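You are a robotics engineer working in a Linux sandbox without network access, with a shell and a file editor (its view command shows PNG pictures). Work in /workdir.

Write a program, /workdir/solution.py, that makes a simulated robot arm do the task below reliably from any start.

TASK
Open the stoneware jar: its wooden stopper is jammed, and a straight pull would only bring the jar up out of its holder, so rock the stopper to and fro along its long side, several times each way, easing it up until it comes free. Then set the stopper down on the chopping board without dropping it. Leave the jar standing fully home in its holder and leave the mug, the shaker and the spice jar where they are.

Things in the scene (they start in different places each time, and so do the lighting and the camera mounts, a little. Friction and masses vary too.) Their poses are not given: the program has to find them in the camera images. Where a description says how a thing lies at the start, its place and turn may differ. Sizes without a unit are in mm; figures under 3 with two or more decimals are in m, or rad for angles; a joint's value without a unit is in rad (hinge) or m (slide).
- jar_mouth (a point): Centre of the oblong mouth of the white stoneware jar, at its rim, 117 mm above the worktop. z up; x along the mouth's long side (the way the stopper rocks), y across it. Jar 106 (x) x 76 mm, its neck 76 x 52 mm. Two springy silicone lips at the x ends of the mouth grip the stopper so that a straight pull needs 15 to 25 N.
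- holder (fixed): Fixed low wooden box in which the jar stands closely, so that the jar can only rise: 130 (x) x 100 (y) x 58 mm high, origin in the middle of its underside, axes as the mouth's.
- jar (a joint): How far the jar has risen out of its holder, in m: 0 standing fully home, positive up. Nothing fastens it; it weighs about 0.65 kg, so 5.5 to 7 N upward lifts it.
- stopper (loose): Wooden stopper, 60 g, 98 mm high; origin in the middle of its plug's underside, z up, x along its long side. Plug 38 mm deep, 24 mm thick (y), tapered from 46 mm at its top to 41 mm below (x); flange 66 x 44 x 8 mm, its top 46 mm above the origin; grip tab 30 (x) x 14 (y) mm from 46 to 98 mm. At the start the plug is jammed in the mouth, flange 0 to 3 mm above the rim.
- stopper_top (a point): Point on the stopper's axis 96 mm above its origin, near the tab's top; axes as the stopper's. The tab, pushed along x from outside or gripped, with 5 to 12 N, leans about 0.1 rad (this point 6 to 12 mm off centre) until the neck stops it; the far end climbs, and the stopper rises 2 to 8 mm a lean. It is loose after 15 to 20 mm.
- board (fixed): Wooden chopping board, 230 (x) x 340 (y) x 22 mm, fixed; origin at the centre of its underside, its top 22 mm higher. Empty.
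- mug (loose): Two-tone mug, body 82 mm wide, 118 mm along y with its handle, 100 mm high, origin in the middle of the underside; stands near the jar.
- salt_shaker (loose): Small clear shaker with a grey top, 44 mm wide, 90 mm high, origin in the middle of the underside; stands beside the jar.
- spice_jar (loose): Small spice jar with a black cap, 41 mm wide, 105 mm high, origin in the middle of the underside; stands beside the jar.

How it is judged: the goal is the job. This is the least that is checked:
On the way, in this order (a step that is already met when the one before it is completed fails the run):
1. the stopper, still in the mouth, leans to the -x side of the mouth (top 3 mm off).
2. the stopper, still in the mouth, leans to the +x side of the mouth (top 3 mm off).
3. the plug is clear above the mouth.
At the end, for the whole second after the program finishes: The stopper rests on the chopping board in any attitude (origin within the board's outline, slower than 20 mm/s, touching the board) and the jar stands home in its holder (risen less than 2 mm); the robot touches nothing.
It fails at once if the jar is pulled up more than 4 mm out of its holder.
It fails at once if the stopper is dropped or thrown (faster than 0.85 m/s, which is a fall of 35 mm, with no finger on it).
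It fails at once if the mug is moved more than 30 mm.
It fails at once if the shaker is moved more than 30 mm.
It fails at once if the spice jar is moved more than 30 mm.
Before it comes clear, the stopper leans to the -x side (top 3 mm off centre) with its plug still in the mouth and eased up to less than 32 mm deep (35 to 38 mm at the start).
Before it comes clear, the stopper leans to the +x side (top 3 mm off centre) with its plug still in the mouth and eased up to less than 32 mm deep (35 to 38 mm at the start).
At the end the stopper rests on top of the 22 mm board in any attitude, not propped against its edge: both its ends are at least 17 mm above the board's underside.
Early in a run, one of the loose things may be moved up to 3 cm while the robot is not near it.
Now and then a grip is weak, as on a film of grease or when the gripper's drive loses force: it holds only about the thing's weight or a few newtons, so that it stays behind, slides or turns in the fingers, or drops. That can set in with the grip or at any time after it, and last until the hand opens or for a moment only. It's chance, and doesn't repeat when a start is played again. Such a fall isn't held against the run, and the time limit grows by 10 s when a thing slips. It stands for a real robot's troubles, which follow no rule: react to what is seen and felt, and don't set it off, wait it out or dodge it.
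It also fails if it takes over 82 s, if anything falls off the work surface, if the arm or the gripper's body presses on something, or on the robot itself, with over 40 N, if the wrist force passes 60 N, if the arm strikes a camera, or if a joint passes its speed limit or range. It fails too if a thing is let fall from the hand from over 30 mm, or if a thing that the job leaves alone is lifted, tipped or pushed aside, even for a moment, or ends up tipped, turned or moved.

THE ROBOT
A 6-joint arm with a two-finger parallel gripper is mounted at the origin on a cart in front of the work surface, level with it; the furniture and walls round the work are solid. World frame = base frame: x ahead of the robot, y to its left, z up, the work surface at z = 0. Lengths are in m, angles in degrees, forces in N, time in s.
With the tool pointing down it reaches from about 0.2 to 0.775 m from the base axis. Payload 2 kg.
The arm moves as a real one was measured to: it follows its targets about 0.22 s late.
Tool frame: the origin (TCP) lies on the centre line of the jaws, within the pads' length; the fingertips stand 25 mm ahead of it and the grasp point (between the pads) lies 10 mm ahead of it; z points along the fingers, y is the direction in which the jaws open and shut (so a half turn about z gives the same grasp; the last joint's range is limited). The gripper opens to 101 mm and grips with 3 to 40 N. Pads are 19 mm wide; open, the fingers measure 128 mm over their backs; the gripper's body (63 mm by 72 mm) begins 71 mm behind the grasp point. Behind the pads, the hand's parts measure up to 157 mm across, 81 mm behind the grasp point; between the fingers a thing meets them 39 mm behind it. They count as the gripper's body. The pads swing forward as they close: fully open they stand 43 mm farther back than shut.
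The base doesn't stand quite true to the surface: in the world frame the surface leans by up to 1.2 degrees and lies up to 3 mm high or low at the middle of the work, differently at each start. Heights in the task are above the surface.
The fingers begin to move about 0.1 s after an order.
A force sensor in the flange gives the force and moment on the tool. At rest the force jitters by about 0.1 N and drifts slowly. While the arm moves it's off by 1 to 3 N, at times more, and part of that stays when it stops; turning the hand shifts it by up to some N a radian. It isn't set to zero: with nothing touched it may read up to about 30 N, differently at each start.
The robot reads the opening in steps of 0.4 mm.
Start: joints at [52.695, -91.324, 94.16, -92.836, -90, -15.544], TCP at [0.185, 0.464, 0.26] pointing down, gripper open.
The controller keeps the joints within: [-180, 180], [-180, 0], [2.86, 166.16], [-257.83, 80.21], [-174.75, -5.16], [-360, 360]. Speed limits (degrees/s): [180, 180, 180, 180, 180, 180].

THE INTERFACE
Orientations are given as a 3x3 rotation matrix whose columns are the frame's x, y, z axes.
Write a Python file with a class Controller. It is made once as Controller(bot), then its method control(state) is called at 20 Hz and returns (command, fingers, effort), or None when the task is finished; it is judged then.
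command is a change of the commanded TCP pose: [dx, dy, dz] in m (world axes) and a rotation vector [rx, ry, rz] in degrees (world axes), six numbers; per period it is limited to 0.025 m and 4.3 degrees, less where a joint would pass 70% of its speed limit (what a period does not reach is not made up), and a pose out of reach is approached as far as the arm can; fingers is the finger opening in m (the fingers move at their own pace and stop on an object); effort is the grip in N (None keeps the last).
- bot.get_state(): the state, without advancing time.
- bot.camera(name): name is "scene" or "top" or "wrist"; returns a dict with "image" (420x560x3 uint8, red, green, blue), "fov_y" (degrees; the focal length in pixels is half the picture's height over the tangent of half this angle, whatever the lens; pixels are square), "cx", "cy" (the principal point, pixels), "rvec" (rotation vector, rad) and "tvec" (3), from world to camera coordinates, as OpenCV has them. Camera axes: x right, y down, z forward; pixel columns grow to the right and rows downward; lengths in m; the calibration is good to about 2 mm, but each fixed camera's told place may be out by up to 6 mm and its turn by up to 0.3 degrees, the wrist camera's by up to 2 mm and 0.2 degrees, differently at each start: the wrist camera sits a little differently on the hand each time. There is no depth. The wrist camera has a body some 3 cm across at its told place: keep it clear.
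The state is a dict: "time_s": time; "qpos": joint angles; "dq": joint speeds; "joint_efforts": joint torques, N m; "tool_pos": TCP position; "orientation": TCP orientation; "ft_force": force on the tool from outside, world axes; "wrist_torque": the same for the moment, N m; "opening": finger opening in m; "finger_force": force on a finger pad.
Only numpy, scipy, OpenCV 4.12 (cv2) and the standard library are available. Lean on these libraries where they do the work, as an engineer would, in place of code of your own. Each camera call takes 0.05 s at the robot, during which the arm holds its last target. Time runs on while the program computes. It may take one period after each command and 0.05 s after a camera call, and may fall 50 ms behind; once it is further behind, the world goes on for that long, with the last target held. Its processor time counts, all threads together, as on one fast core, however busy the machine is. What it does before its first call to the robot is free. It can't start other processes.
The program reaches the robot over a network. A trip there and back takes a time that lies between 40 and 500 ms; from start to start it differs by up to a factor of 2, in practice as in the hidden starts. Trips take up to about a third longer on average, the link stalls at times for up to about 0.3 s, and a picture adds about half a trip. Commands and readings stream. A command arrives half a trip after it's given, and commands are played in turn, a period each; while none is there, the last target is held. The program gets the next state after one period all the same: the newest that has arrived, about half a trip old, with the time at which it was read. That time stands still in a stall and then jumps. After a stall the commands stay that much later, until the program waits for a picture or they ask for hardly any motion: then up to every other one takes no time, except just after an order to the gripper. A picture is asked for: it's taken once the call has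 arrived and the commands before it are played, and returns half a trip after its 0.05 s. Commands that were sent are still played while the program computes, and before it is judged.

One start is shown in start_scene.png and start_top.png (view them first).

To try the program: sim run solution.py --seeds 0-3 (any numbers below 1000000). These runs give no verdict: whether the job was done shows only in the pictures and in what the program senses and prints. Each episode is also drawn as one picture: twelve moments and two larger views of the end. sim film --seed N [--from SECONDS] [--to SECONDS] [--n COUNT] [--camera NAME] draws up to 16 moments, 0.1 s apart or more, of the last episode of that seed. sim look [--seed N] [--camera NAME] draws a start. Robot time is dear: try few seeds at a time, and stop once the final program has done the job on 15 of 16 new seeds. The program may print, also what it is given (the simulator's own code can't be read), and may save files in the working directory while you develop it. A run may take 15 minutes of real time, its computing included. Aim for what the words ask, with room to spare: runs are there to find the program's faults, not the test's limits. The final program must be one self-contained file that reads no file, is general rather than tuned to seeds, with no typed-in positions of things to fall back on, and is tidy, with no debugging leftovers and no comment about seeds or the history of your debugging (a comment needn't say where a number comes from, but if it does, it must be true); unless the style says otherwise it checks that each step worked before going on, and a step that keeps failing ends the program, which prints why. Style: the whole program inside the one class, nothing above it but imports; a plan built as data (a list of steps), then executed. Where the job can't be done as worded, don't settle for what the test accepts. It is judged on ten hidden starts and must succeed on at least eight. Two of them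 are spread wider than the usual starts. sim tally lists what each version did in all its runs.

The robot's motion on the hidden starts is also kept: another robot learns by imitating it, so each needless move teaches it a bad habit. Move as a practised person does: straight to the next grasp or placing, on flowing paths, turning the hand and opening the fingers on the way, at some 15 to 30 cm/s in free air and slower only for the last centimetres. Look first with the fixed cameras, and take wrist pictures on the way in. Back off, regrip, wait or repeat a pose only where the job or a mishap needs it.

View /workdir/start_scene.png

View /workdir/start_top.png

```bash
cd /workdir; ls -la; sim --help; sim run --help; sim look --help; sim film --help; nproc; python3 -c "import matplotlib"
```

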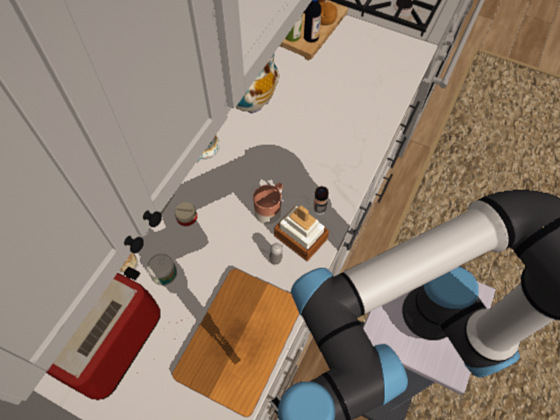

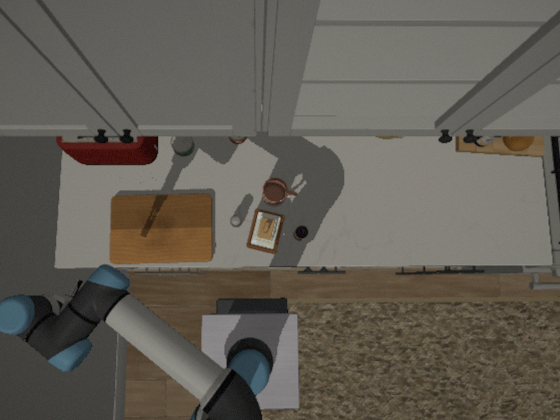

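```text
total 692
drwxr-xr-x  3 agent agent   4096 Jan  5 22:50 .
drwxr-xr-x 23 root  root    4096 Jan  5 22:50 ..
drwxr-xr-x  2 agent agent   4096 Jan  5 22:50 pics
-rw-r--r--  1 agent agent 350184 Jan  1  1970 start_scene.png
-rw-r--r--  1 agent agent 342932 Jan  1  1970 start_top.png
usage: sim [-h] {run,look,film,tally} ...

positional arguments:
  {run,look,film,tally}

options:
  -h, --help            show this help message and exit
usage: sim run [-h] [--seeds SEEDS] [--film] program

positional arguments:
  program

options:
  -h, --help     show this help message and exit
  --seeds SEEDS
  --film
usage: sim look [-h] [--seed SEED] [--camera CAMERA]

options:
  -h, --help       show this help message and exit
  --seed SEED
  --camera CAMERA
usage: sim film [-h] [--seed SEED] [--from START] [--to STOP] [--n N]
                [--camera CAMERA]

options:
  -h, --help       show this help message and exit
  --seed SEED
  --from START
  --to STOP
  --n N
  --camera CAMERA
4
Traceback (most recent call last):
  File "<string>", line 1, in <module>
    import matplotlib
ModuleNotFoundError: No module named 'matplotlib'
```

```bash
cd /workdir; for s in 0 1 2 3 4 5; do sim look --seed $s --camera top; done; sim look --seed 0 --camera wrist; sim look --seed 1; ls pics; sim tally
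```

```text
picture: /workdir/pics/look_1.png
picture: /workdir/pics/look_2.png
picture: /workdir/pics/look_3.png
picture: /workdir/pics/look_4.png
picture: /workdir/pics/look_5.png
picture: /workdir/pics/look_6.png
picture: /workdir/pics/look_7.png
picture: /workdir/pics/look_8.png
look_1.png
look_2.png
look_3.png
look_4.png
look_5.png
look_6.png
look_7.png
look_8.png
no runs yet
```

```bash
cd /workdir; python3 -c "
import cv2,numpy as np
I=[cv2.imread(f'pics/look_{i}.png') for i in range(1,9)]
print([i.shape for i in I])
cv2.imwrite('m.png',np.vstack([np.hstack(I[0:3]),np.hstack(I[3:6])]))
"
```

View /workdir/m.png

View /workdir/pics/look_7.png

```text
[(420, 560, 3), (420, 560, 3), (420, 560, 3), (420, 560, 3), (420, 560, 3), (420, 560, 3), (420, 560, 3), (420, 560, 3)]
```

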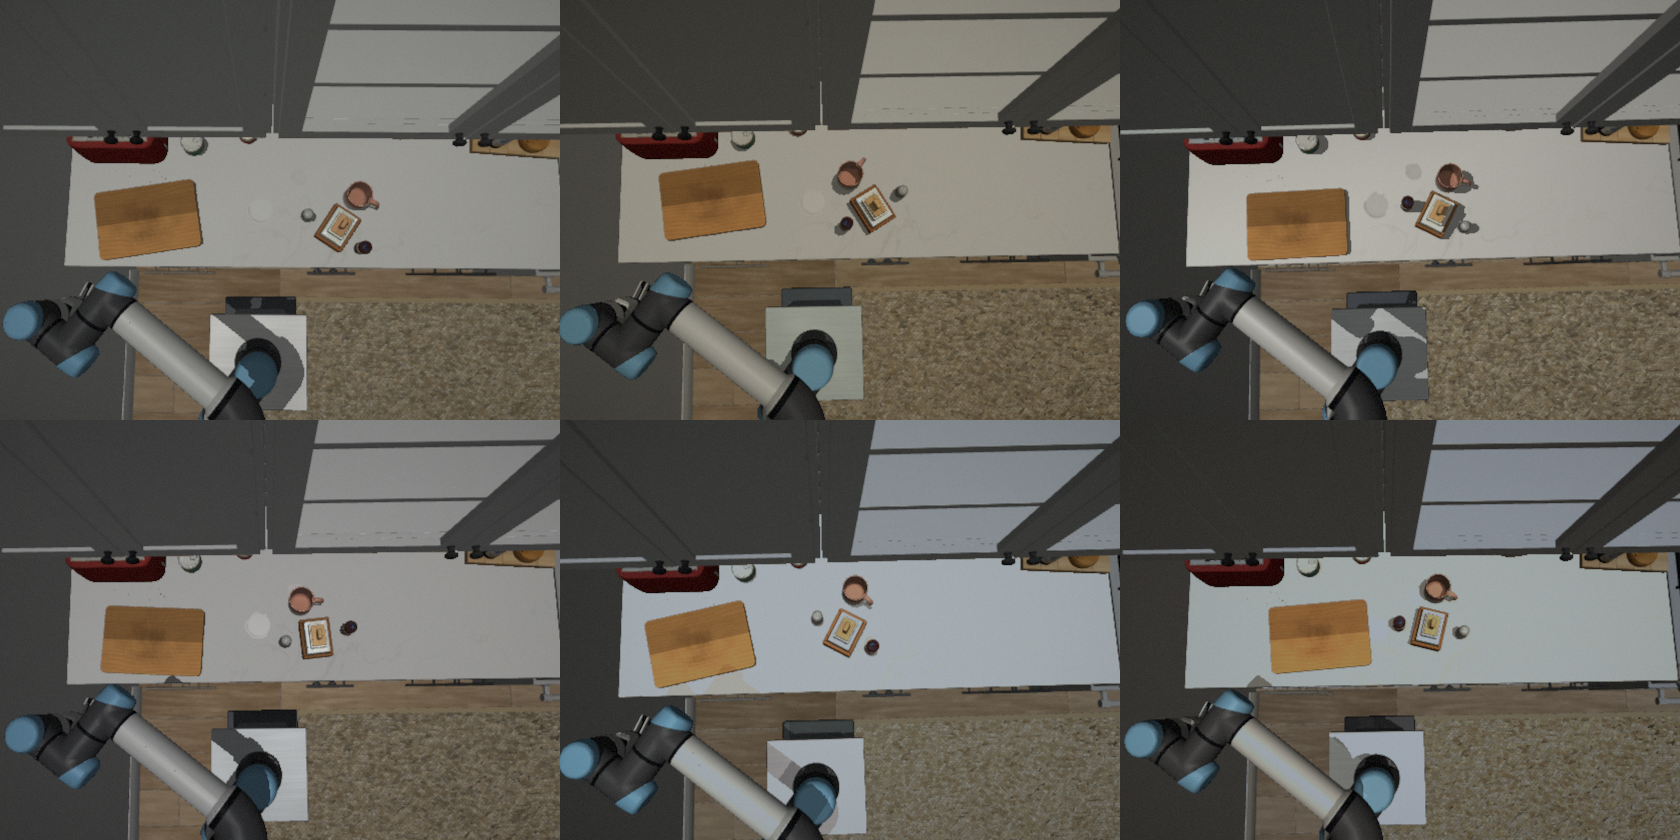

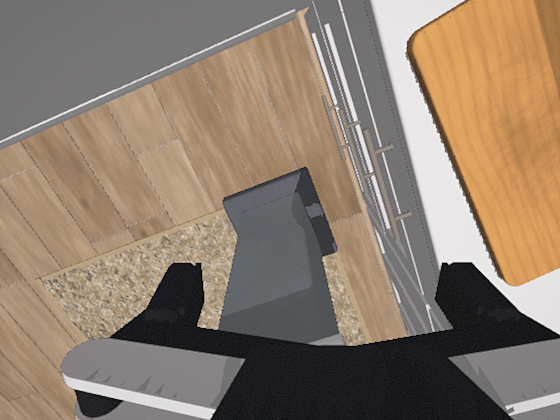

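```bash
cd /workdir; mkdir -p data; cat > grab.py <<'E'
import numpy as np, pickle, time, cv2
class Controller:
    def __init__(s,bot):
        s.bot=bot
    def control(s,st):
        d={n:s.bot.camera(n) for n in("top","scene","wrist")}
        d['state']=st
        k=int(abs(d['top']['tvec'][0])*1e7)
        pickle.dump(d,open(f'/workdir/data/start_{k}.pkl','wb'))
        np.set_printoptions(precision=4,suppress=True)
        print(k,st)
        for n in("top","scene","wrist"):
            c=d[n];R=cv2.Rodrigues(np.array(c['rvec']))[0];p=-R.T@np.array(c['tvec'])
            print(n,c['fov_y'],c['cx'],c['cy'],p,R[2],list(c))
        O=np.array(st['orientation']);print(O.T@(p-st['tool_pos']),O.T@R.T, s.bot.get_state()['time_s'])
        return None
E
sim run grab.py --seeds 0-7
```

```text
seed 0: ran (2.21 s)
  peaks (forces smoothed over 0.04 s; joint_speed as a share of its limit): {'wrist_N': 0.02, 'joint_speed': 0.0}
  printed:
    250837 {'time_s': 0.0, 'qpos': array([ 52.6938, -91.3244,  94.1626, -92.8357, -90.0002, -15.5476]), 'dq': array([ 0.035 , -0.0115, -0.0469, -0.0224, -0.0331,  0.0006]), 'joint_efforts': array([ -0.0117, -21.8457, -22.4831,  -2.3909,  -0.0137,   0.0055]), 'tool_pos': array([0.1854, 0.4643, 0.26  ]), 'orientation': array([[ 0.3707,  0.9288, -0.    ],
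           [ 0.9288, -0.3707, -0.    ],
           [-0.    , -0.    , -1.    ]]), 'ft_force': array([ 2.6   ,  4.1636, -6.9208]), 'wrist_torque': array([ 0.1019, -0.1428, -0.0471]), 'finger_force': 0.0, 'opening': 0.10091399999999999}
    top 48.80991551902649 265.8690063473733 204.88148105832687 [ 0.289  -0.0387  1.5713] [ 0.1453  0.0094 -0.9893] ['image', 'fov_y', 'cx', 'cy', 'rvec', 'tvec']
    scene 46.47494145741737 280.1664185406079 213.0455361813603 [0.194  0.5455 1.3378] [ 0.1974 -0.4337 -0.8792] ['image', 'fov_y', 'cx', 'cy', 'rvec', 'tvec']
    wrist 61.23172433204956 278.0145010258933 209.10631965295232 [0.2004 0.5485 0.4092] [-0.14   -0.3512 -0.9258] ['image', 'fov_y', 'cx', 'cy', 'rvec', 'tvec']
    [ 0.0837 -0.0172 -0.1493] [[ 0.0004 -0.9258 -0.378 ]
     [ 1.      0.0004  0.0001]
     [ 0.     -0.378   0.9258]] 0.825
seed 1: ran (2.32 s)
  peaks (forces smoothed over 0.04 s; joint_speed as a share of its limit): {'wrist_N': 0.02, 'joint_speed': 0.0}
  printed:
    315571 {'time_s': 0.0, 'qpos': array([ 52.6952, -91.3231,  94.1599, -92.8377, -89.9995, -15.5434]), 'dq': array([-0.0097,  0.0009, -0.0431,  0.0046,  0.0223,  0.066 ]), 'joint_efforts': array([ -0.4436, -21.0426, -22.5265,  -2.4222,  -0.0081,   0.0127]), 'tool_pos': array([0.1854, 0.4644, 0.26  ]), 'orientation': array([[ 0.3707,  0.9287,  0.    ],
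           [ 0.9287, -0.3707,  0.    ],
           [ 0.    , -0.    , -1.    ]]), 'ft_force': array([ 0.3897, -4.5636, -1.8007]), 'wrist_torque': array([-0.0425,  0.0197, -0.0504]), 'finger_force': 0.0, 'opening': 0.10091399999999999}
    top 48.80991551902649 265.8690063473733 204.88148105832687 [ 0.3142 -0.0302  1.567 ] [ 0.1072 -0.0067 -0.9942] ['image', 'fov_y', 'cx', 'cy', 'rvec', 'tvec']
    scene 46.47494145741737 280.1664185406079 213.0455361813603 [0.2318 0.5802 1.3347] [ 0.2047 -0.4339 -0.8774] ['image', 'fov_y', 'cx', 'cy', 'rvec', 'tvec']
    wrist 61.23172433204956 278.0145010258933 209.10631965295232 [0.2004 0.5485 0.4092] [-0.14   -0.3512 -0.9258] ['image', 'fov_y', 'cx', 'cy', 'rvec', 'tvec']
    [ 0.0837 -0.0172 -0.1492] [[ 0.0005 -0.9258 -0.3781]
     [ 1.      0.0004  0.0001]
     [ 0.     -0.3781  0.9258]] 0.925
seed 2: ran (2.35 s)
  peaks (forces smoothed over 0.04 s; joint_speed as a share of its limit): {'wrist_N': 0.02, 'joint_speed': 0.0}
  printed:
    204686 {'time_s': 0.0, 'qpos': array([ 52.6972, -91.3231,  94.1613, -92.8357, -90.0016, -15.5421]), 'dq': array([-0.0064, -0.0251,  0.0457,  0.0114,  0.072 , -0.0342]), 'joint_efforts': array([  0.0914, -22.0649, -22.4699,  -2.383 ,  -0.01  ,  -0.0098]), 'tool_pos': array([0.1853, 0.4644, 0.26  ]), 'orientation': array([[ 0.3707,  0.9287, -0.    ],
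           [ 0.9287, -0.3707, -0.0001],
           [-0.0001,  0.    , -1.    ]]), 'ft_force': array([-0.2018, -1.2504, -6.0975]), 'wrist_torque': array([ 0.0528,  0.0822, -0.018 ]), 'finger_force': 0.0, 'opening': 0.10091399999999999}
    top 48.80991551902649 265.8690063473733 204.88148105832687 [ 0.2689 -0.0615  1.5913] [ 0.1458  0.0164 -0.9892] ['image', 'fov_y', 'cx', 'cy', 'rvec', 'tvec']
    scene 46.47494145741737 280.1664185406079 213.0455361813603 [0.1842 0.5415 1.3435] [ 0.2138 -0.4245 -0.8798] ['image', 'fov_y', 'cx', 'cy', 'rvec', 'tvec']
    wrist 61.23172433204956 278.0145010258933 209.10631965295232 [0.2005 0.5485 0.4092] [-0.14   -0.3512 -0.9258] ['image', 'fov_y', 'cx', 'cy', 'rvec', 'tvec']
    [ 0.0837 -0.0171 -0.1493] [[ 0.0004 -0.9258 -0.378 ]
     [ 1.      0.0004  0.0001]
     [ 0.0001 -0.378   0.9258]] 0.95
seed 3: ran (2.63 s)
  peaks (forces smoothed over 0.04 s; joint_speed as a share of its limit): {'wrist_N': 0.02, 'joint_speed': 0.0}
  printed:
    305289 {'time_s': 0.0, 'qpos': array([ 52.6958, -91.3231,  94.1599, -92.8364, -89.9975, -15.5441]), 'dq': array([-0.0042,  0.0315,  0.0363, -0.0373,  0.0425, -0.0423]), 'joint_efforts': array([  0.5222, -22.2281, -22.4615,  -2.3616,   0.0273,  -0.0019]), 'tool_pos': array([0.1853, 0.4644, 0.26  ]), 'orientation': array([[ 0.3707,  0.9287, -0.    ],
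           [ 0.9287, -0.3707,  0.    ],
           [ 0.    , -0.    , -1.    ]]), 'ft_force': array([2.1459, 0.3885, 0.9761]), 'wrist_torque': array([ 0.0079, -0.0314, -0.0101]), 'finger_force': 0.0, 'opening': 0.10091399999999999}
    top 48.80991551902649 265.8690063473733 204.88148105832687 [ 0.2583 -0.049   1.5811] [ 0.1498  0.0077 -0.9887] ['image', 'fov_y', 'cx', 'cy', 'rvec', 'tvec']
    scene 46.47494145741737 280.1664185406079 213.0455361813603 [0.1719 0.5641 1.3363] [ 0.2268 -0.4304 -0.8737] ['image', 'fov_y', 'cx', 'cy', 'rvec', 'tvec']
    wrist 61.23172433204956 278.0145010258933 209.10631965295232 [0.2004 0.5485 0.4092] [-0.14   -0.3512 -0.9258] ['image', 'fov_y', 'cx', 'cy', 'rvec', 'tvec']
    [ 0.0837 -0.0172 -0.1492] [[ 0.0004 -0.9258 -0.378 ]
     [ 1.      0.0004  0.0002]
     [ 0.     -0.378   0.9258]] 1.1833
seed 4: ran (2.32 s)
  peaks (forces smoothed over 0.04 s; joint_speed as a share of its limit): {'wrist_N': 0.02, 'joint_speed': 0.0}
  printed:
    294910 {'time_s': 0.0, 'qpos': array([ 52.6958, -91.3231,  94.1606, -92.835 , -89.9995, -15.5448]), 'dq': array([-0.0096,  0.0022,  0.0015, -0.018 , -0.0212,  0.0152]), 'joint_efforts': array([ -0.317 , -21.1082, -22.5361,  -2.4177,  -0.0251,  -0.0075]), 'tool_pos': array([0.1853, 0.4644, 0.26  ]), 'orientation': array([[ 0.3707,  0.9287, -0.    ],
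           [ 0.9287, -0.3707, -0.    ],
           [-0.    , -0.    , -1.    ]]), 'ft_force': array([-5.7911, -0.8456, -1.5441]), 'wrist_torque': array([-0.0076,  0.179 , -0.0619]), 'finger_force': 0.0, 'opening': 0.10091399999999999}
    top 48.80991551902649 265.8690063473733 204.88148105832687 [ 0.3088 -0.0282  1.5658] [ 0.1355 -0.0117 -0.9907] ['image', 'fov_y', 'cx', 'cy', 'rvec', 'tvec']
    scene 46.47494145741737 280.1664185406079 213.0455361813603 [0.2209 0.5874 1.3568] [ 0.197  -0.4448 -0.8737] ['image', 'fov_y', 'cx', 'cy', 'rvec', 'tvec']
    wrist 61.23172433204956 278.0145010258933 209.10631965295232 [0.2004 0.5485 0.4092] [-0.14   -0.3512 -0.9258] ['image', 'fov_y', 'cx', 'cy', 'rvec', 'tvec']
    [ 0.0837 -0.0172 -0.1493] [[ 0.0004 -0.9258 -0.378 ]
     [ 1.      0.0004  0.0001]
     [ 0.     -0.378   0.9258]] 0.9167
seed 5: ran (2.3 s)
  peaks (forces smoothed over 0.04 s; joint_speed as a share of its limit): {'wrist_N': 0.02, 'joint_speed': 0.0}
  printed:
    295955 {'time_s': 0.0, 'qpos': array([ 52.6958, -91.3244,  94.1606, -92.8384, -89.9988, -15.5469]), 'dq': array([ 0.0068,  0.0427,  0.0039, -0.0371,  0.0269,  0.0121]), 'joint_efforts': array([ -0.0144, -22.1112, -22.485 ,  -2.3707,  -0.0346,   0.0064]), 'tool_pos': array([0.1853, 0.4644, 0.26  ]), 'orientation': array([[ 0.3707,  0.9288,  0.    ],
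           [ 0.9288, -0.3707,  0.    ],
           [ 0.    , -0.    , -1.    ]]), 'ft_force': array([ 0.606 , -4.771 , -1.0583]), 'wrist_torque': array([-0.2876, -0.0811,  0.1951]), 'finger_force': 0.0, 'opening': 0.10091399999999999}
    top 48.80991551902649 265.8690063473733 204.88148105832687 [ 0.2655 -0.0608  1.5897] [ 0.1519  0.0131 -0.9883] ['image', 'fov_y', 'cx', 'cy', 'rvec', 'tvec']
    scene 46.47494145741737 280.1664185406079 213.0455361813603 [0.2009 0.5651 1.3395] [ 0.2279 -0.4343 -0.8714] ['image', 'fov_y', 'cx', 'cy', 'rvec', 'tvec']
    wrist 61.23172433204956 278.0145010258933 209.10631965295232 [0.2005 0.5485 0.4092] [-0.14   -0.3512 -0.9258] ['image', 'fov_y', 'cx', 'cy', 'rvec', 'tvec']
    [ 0.0837 -0.0171 -0.1492] [[ 0.0004 -0.9258 -0.3781]
     [ 1.      0.0004  0.0001]
     [ 0.     -0.3781  0.9258]] 0.9083
seed 6: ran (2.18 s)
  peaks (forces smoothed over 0.04 s; joint_speed as a share of its limit): {'wrist_N': 0.03, 'joint_speed': 0.0}
  printed:
    573942 {'time_s': 0.0, 'qpos': array([ 52.6931, -91.3251,  94.1606, -92.837 , -90.0023, -15.5427]), 'dq': array([-0.0263,  0.0438,  0.0045, -0.0038, -0.0012,  0.014 ]), 'joint_efforts': array([ -0.3904, -21.2785, -22.5224,  -2.3979,  -0.0103,   0.006 ]), 'tool_pos': array([0.1854, 0.4644, 0.26  ]), 'orientation': array([[ 0.3708,  0.9287,  0.    ],
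           [ 0.9287, -0.3708, -0.    ],
           [ 0.    ,  0.    , -1.    ]]), 'ft_force': array([-1.8292,  5.8053,  0.5773]), 'wrist_torque': array([0.1539, 0.0399, 0.0495]), 'finger_force': 0.0, 'opening': 0.10091399999999999}
    top 48.80991551902649 265.8690063473733 204.88148105832687 [ 0.2954 -0.0578  1.5968] [ 0.1251  0.0075 -0.9921] ['image', 'fov_y', 'cx', 'cy', 'rvec', 'tvec']
    scene 46.47494145741737 280.1664185406079 213.0455361813603 [0.2306 0.5835 1.3622] [ 0.1979 -0.4416 -0.8751] ['image', 'fov_y', 'cx', 'cy', 'rvec', 'tvec']
    wrist 61.23172433204956 278.0145010258933 209.10631965295232 [0.2004 0.5485 0.4092] [-0.14   -0.3512 -0.9258] ['image', 'fov_y', 'cx', 'cy', 'rvec', 'tvec']
    [ 0.0837 -0.0172 -0.1492] [[ 0.0005 -0.9258 -0.3781]
     [ 1.      0.0005  0.0001]
     [ 0.0001 -0.3781  0.9258]] 0.7917
seed 7: ran (2.6 s)
  peaks (forces smoothed over 0.04 s; joint_speed as a share of its limit): {'wrist_N': 0.02, 'joint_speed': 0.0}
  printed:
    534914 {'time_s': 0.0, 'qpos': array([ 52.6938, -91.3231,  94.1599, -92.8391, -89.9995, -15.5462]), 'dq': array([-0.0183, -0.0003,  0.0061,  0.018 ,  0.0359, -0.0264]), 'joint_efforts': array([  0.2452, -22.2866, -22.466 ,  -2.3423,  -0.0149,  -0.019 ]), 'tool_pos': array([0.1854, 0.4644, 0.26  ]), 'orientation': array([[ 0.3707,  0.9287,  0.    ],
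           [ 0.9287, -0.3707,  0.    ],
           [ 0.    ,  0.    , -1.    ]]), 'ft_force': array([ 1.2722, -4.0275,  0.3468]), 'wrist_torque': array([-0.0838, -0.0292, -0.0022]), 'finger_force': 0.0, 'opening': 0.10091399999999999}
    top 48.80991551902649 265.8690063473733 204.88148105832687 [ 0.2749 -0.0483  1.5602] [ 0.1401 -0.0083 -0.9901] ['image', 'fov_y', 'cx', 'cy', 'rvec', 'tvec']
    scene 46.47494145741737 280.1664185406079 213.0455361813603 [0.1672 0.5455 1.3335] [ 0.2383 -0.4371 -0.8673] ['image', 'fov_y', 'cx', 'cy', 'rvec', 'tvec']
    wrist 61.23172433204956 278.0145010258933 209.10631965295232 [0.2004 0.5485 0.4092] [-0.14   -0.3512 -0.9258] ['image', 'fov_y', 'cx', 'cy', 'rvec', 'tvec']
    [ 0.0837 -0.0172 -0.1492] [[ 0.0004 -0.9258 -0.3781]
     [ 1.      0.0004  0.0001]
     [ 0.     -0.3781  0.9258]] 1.175
8 run
```

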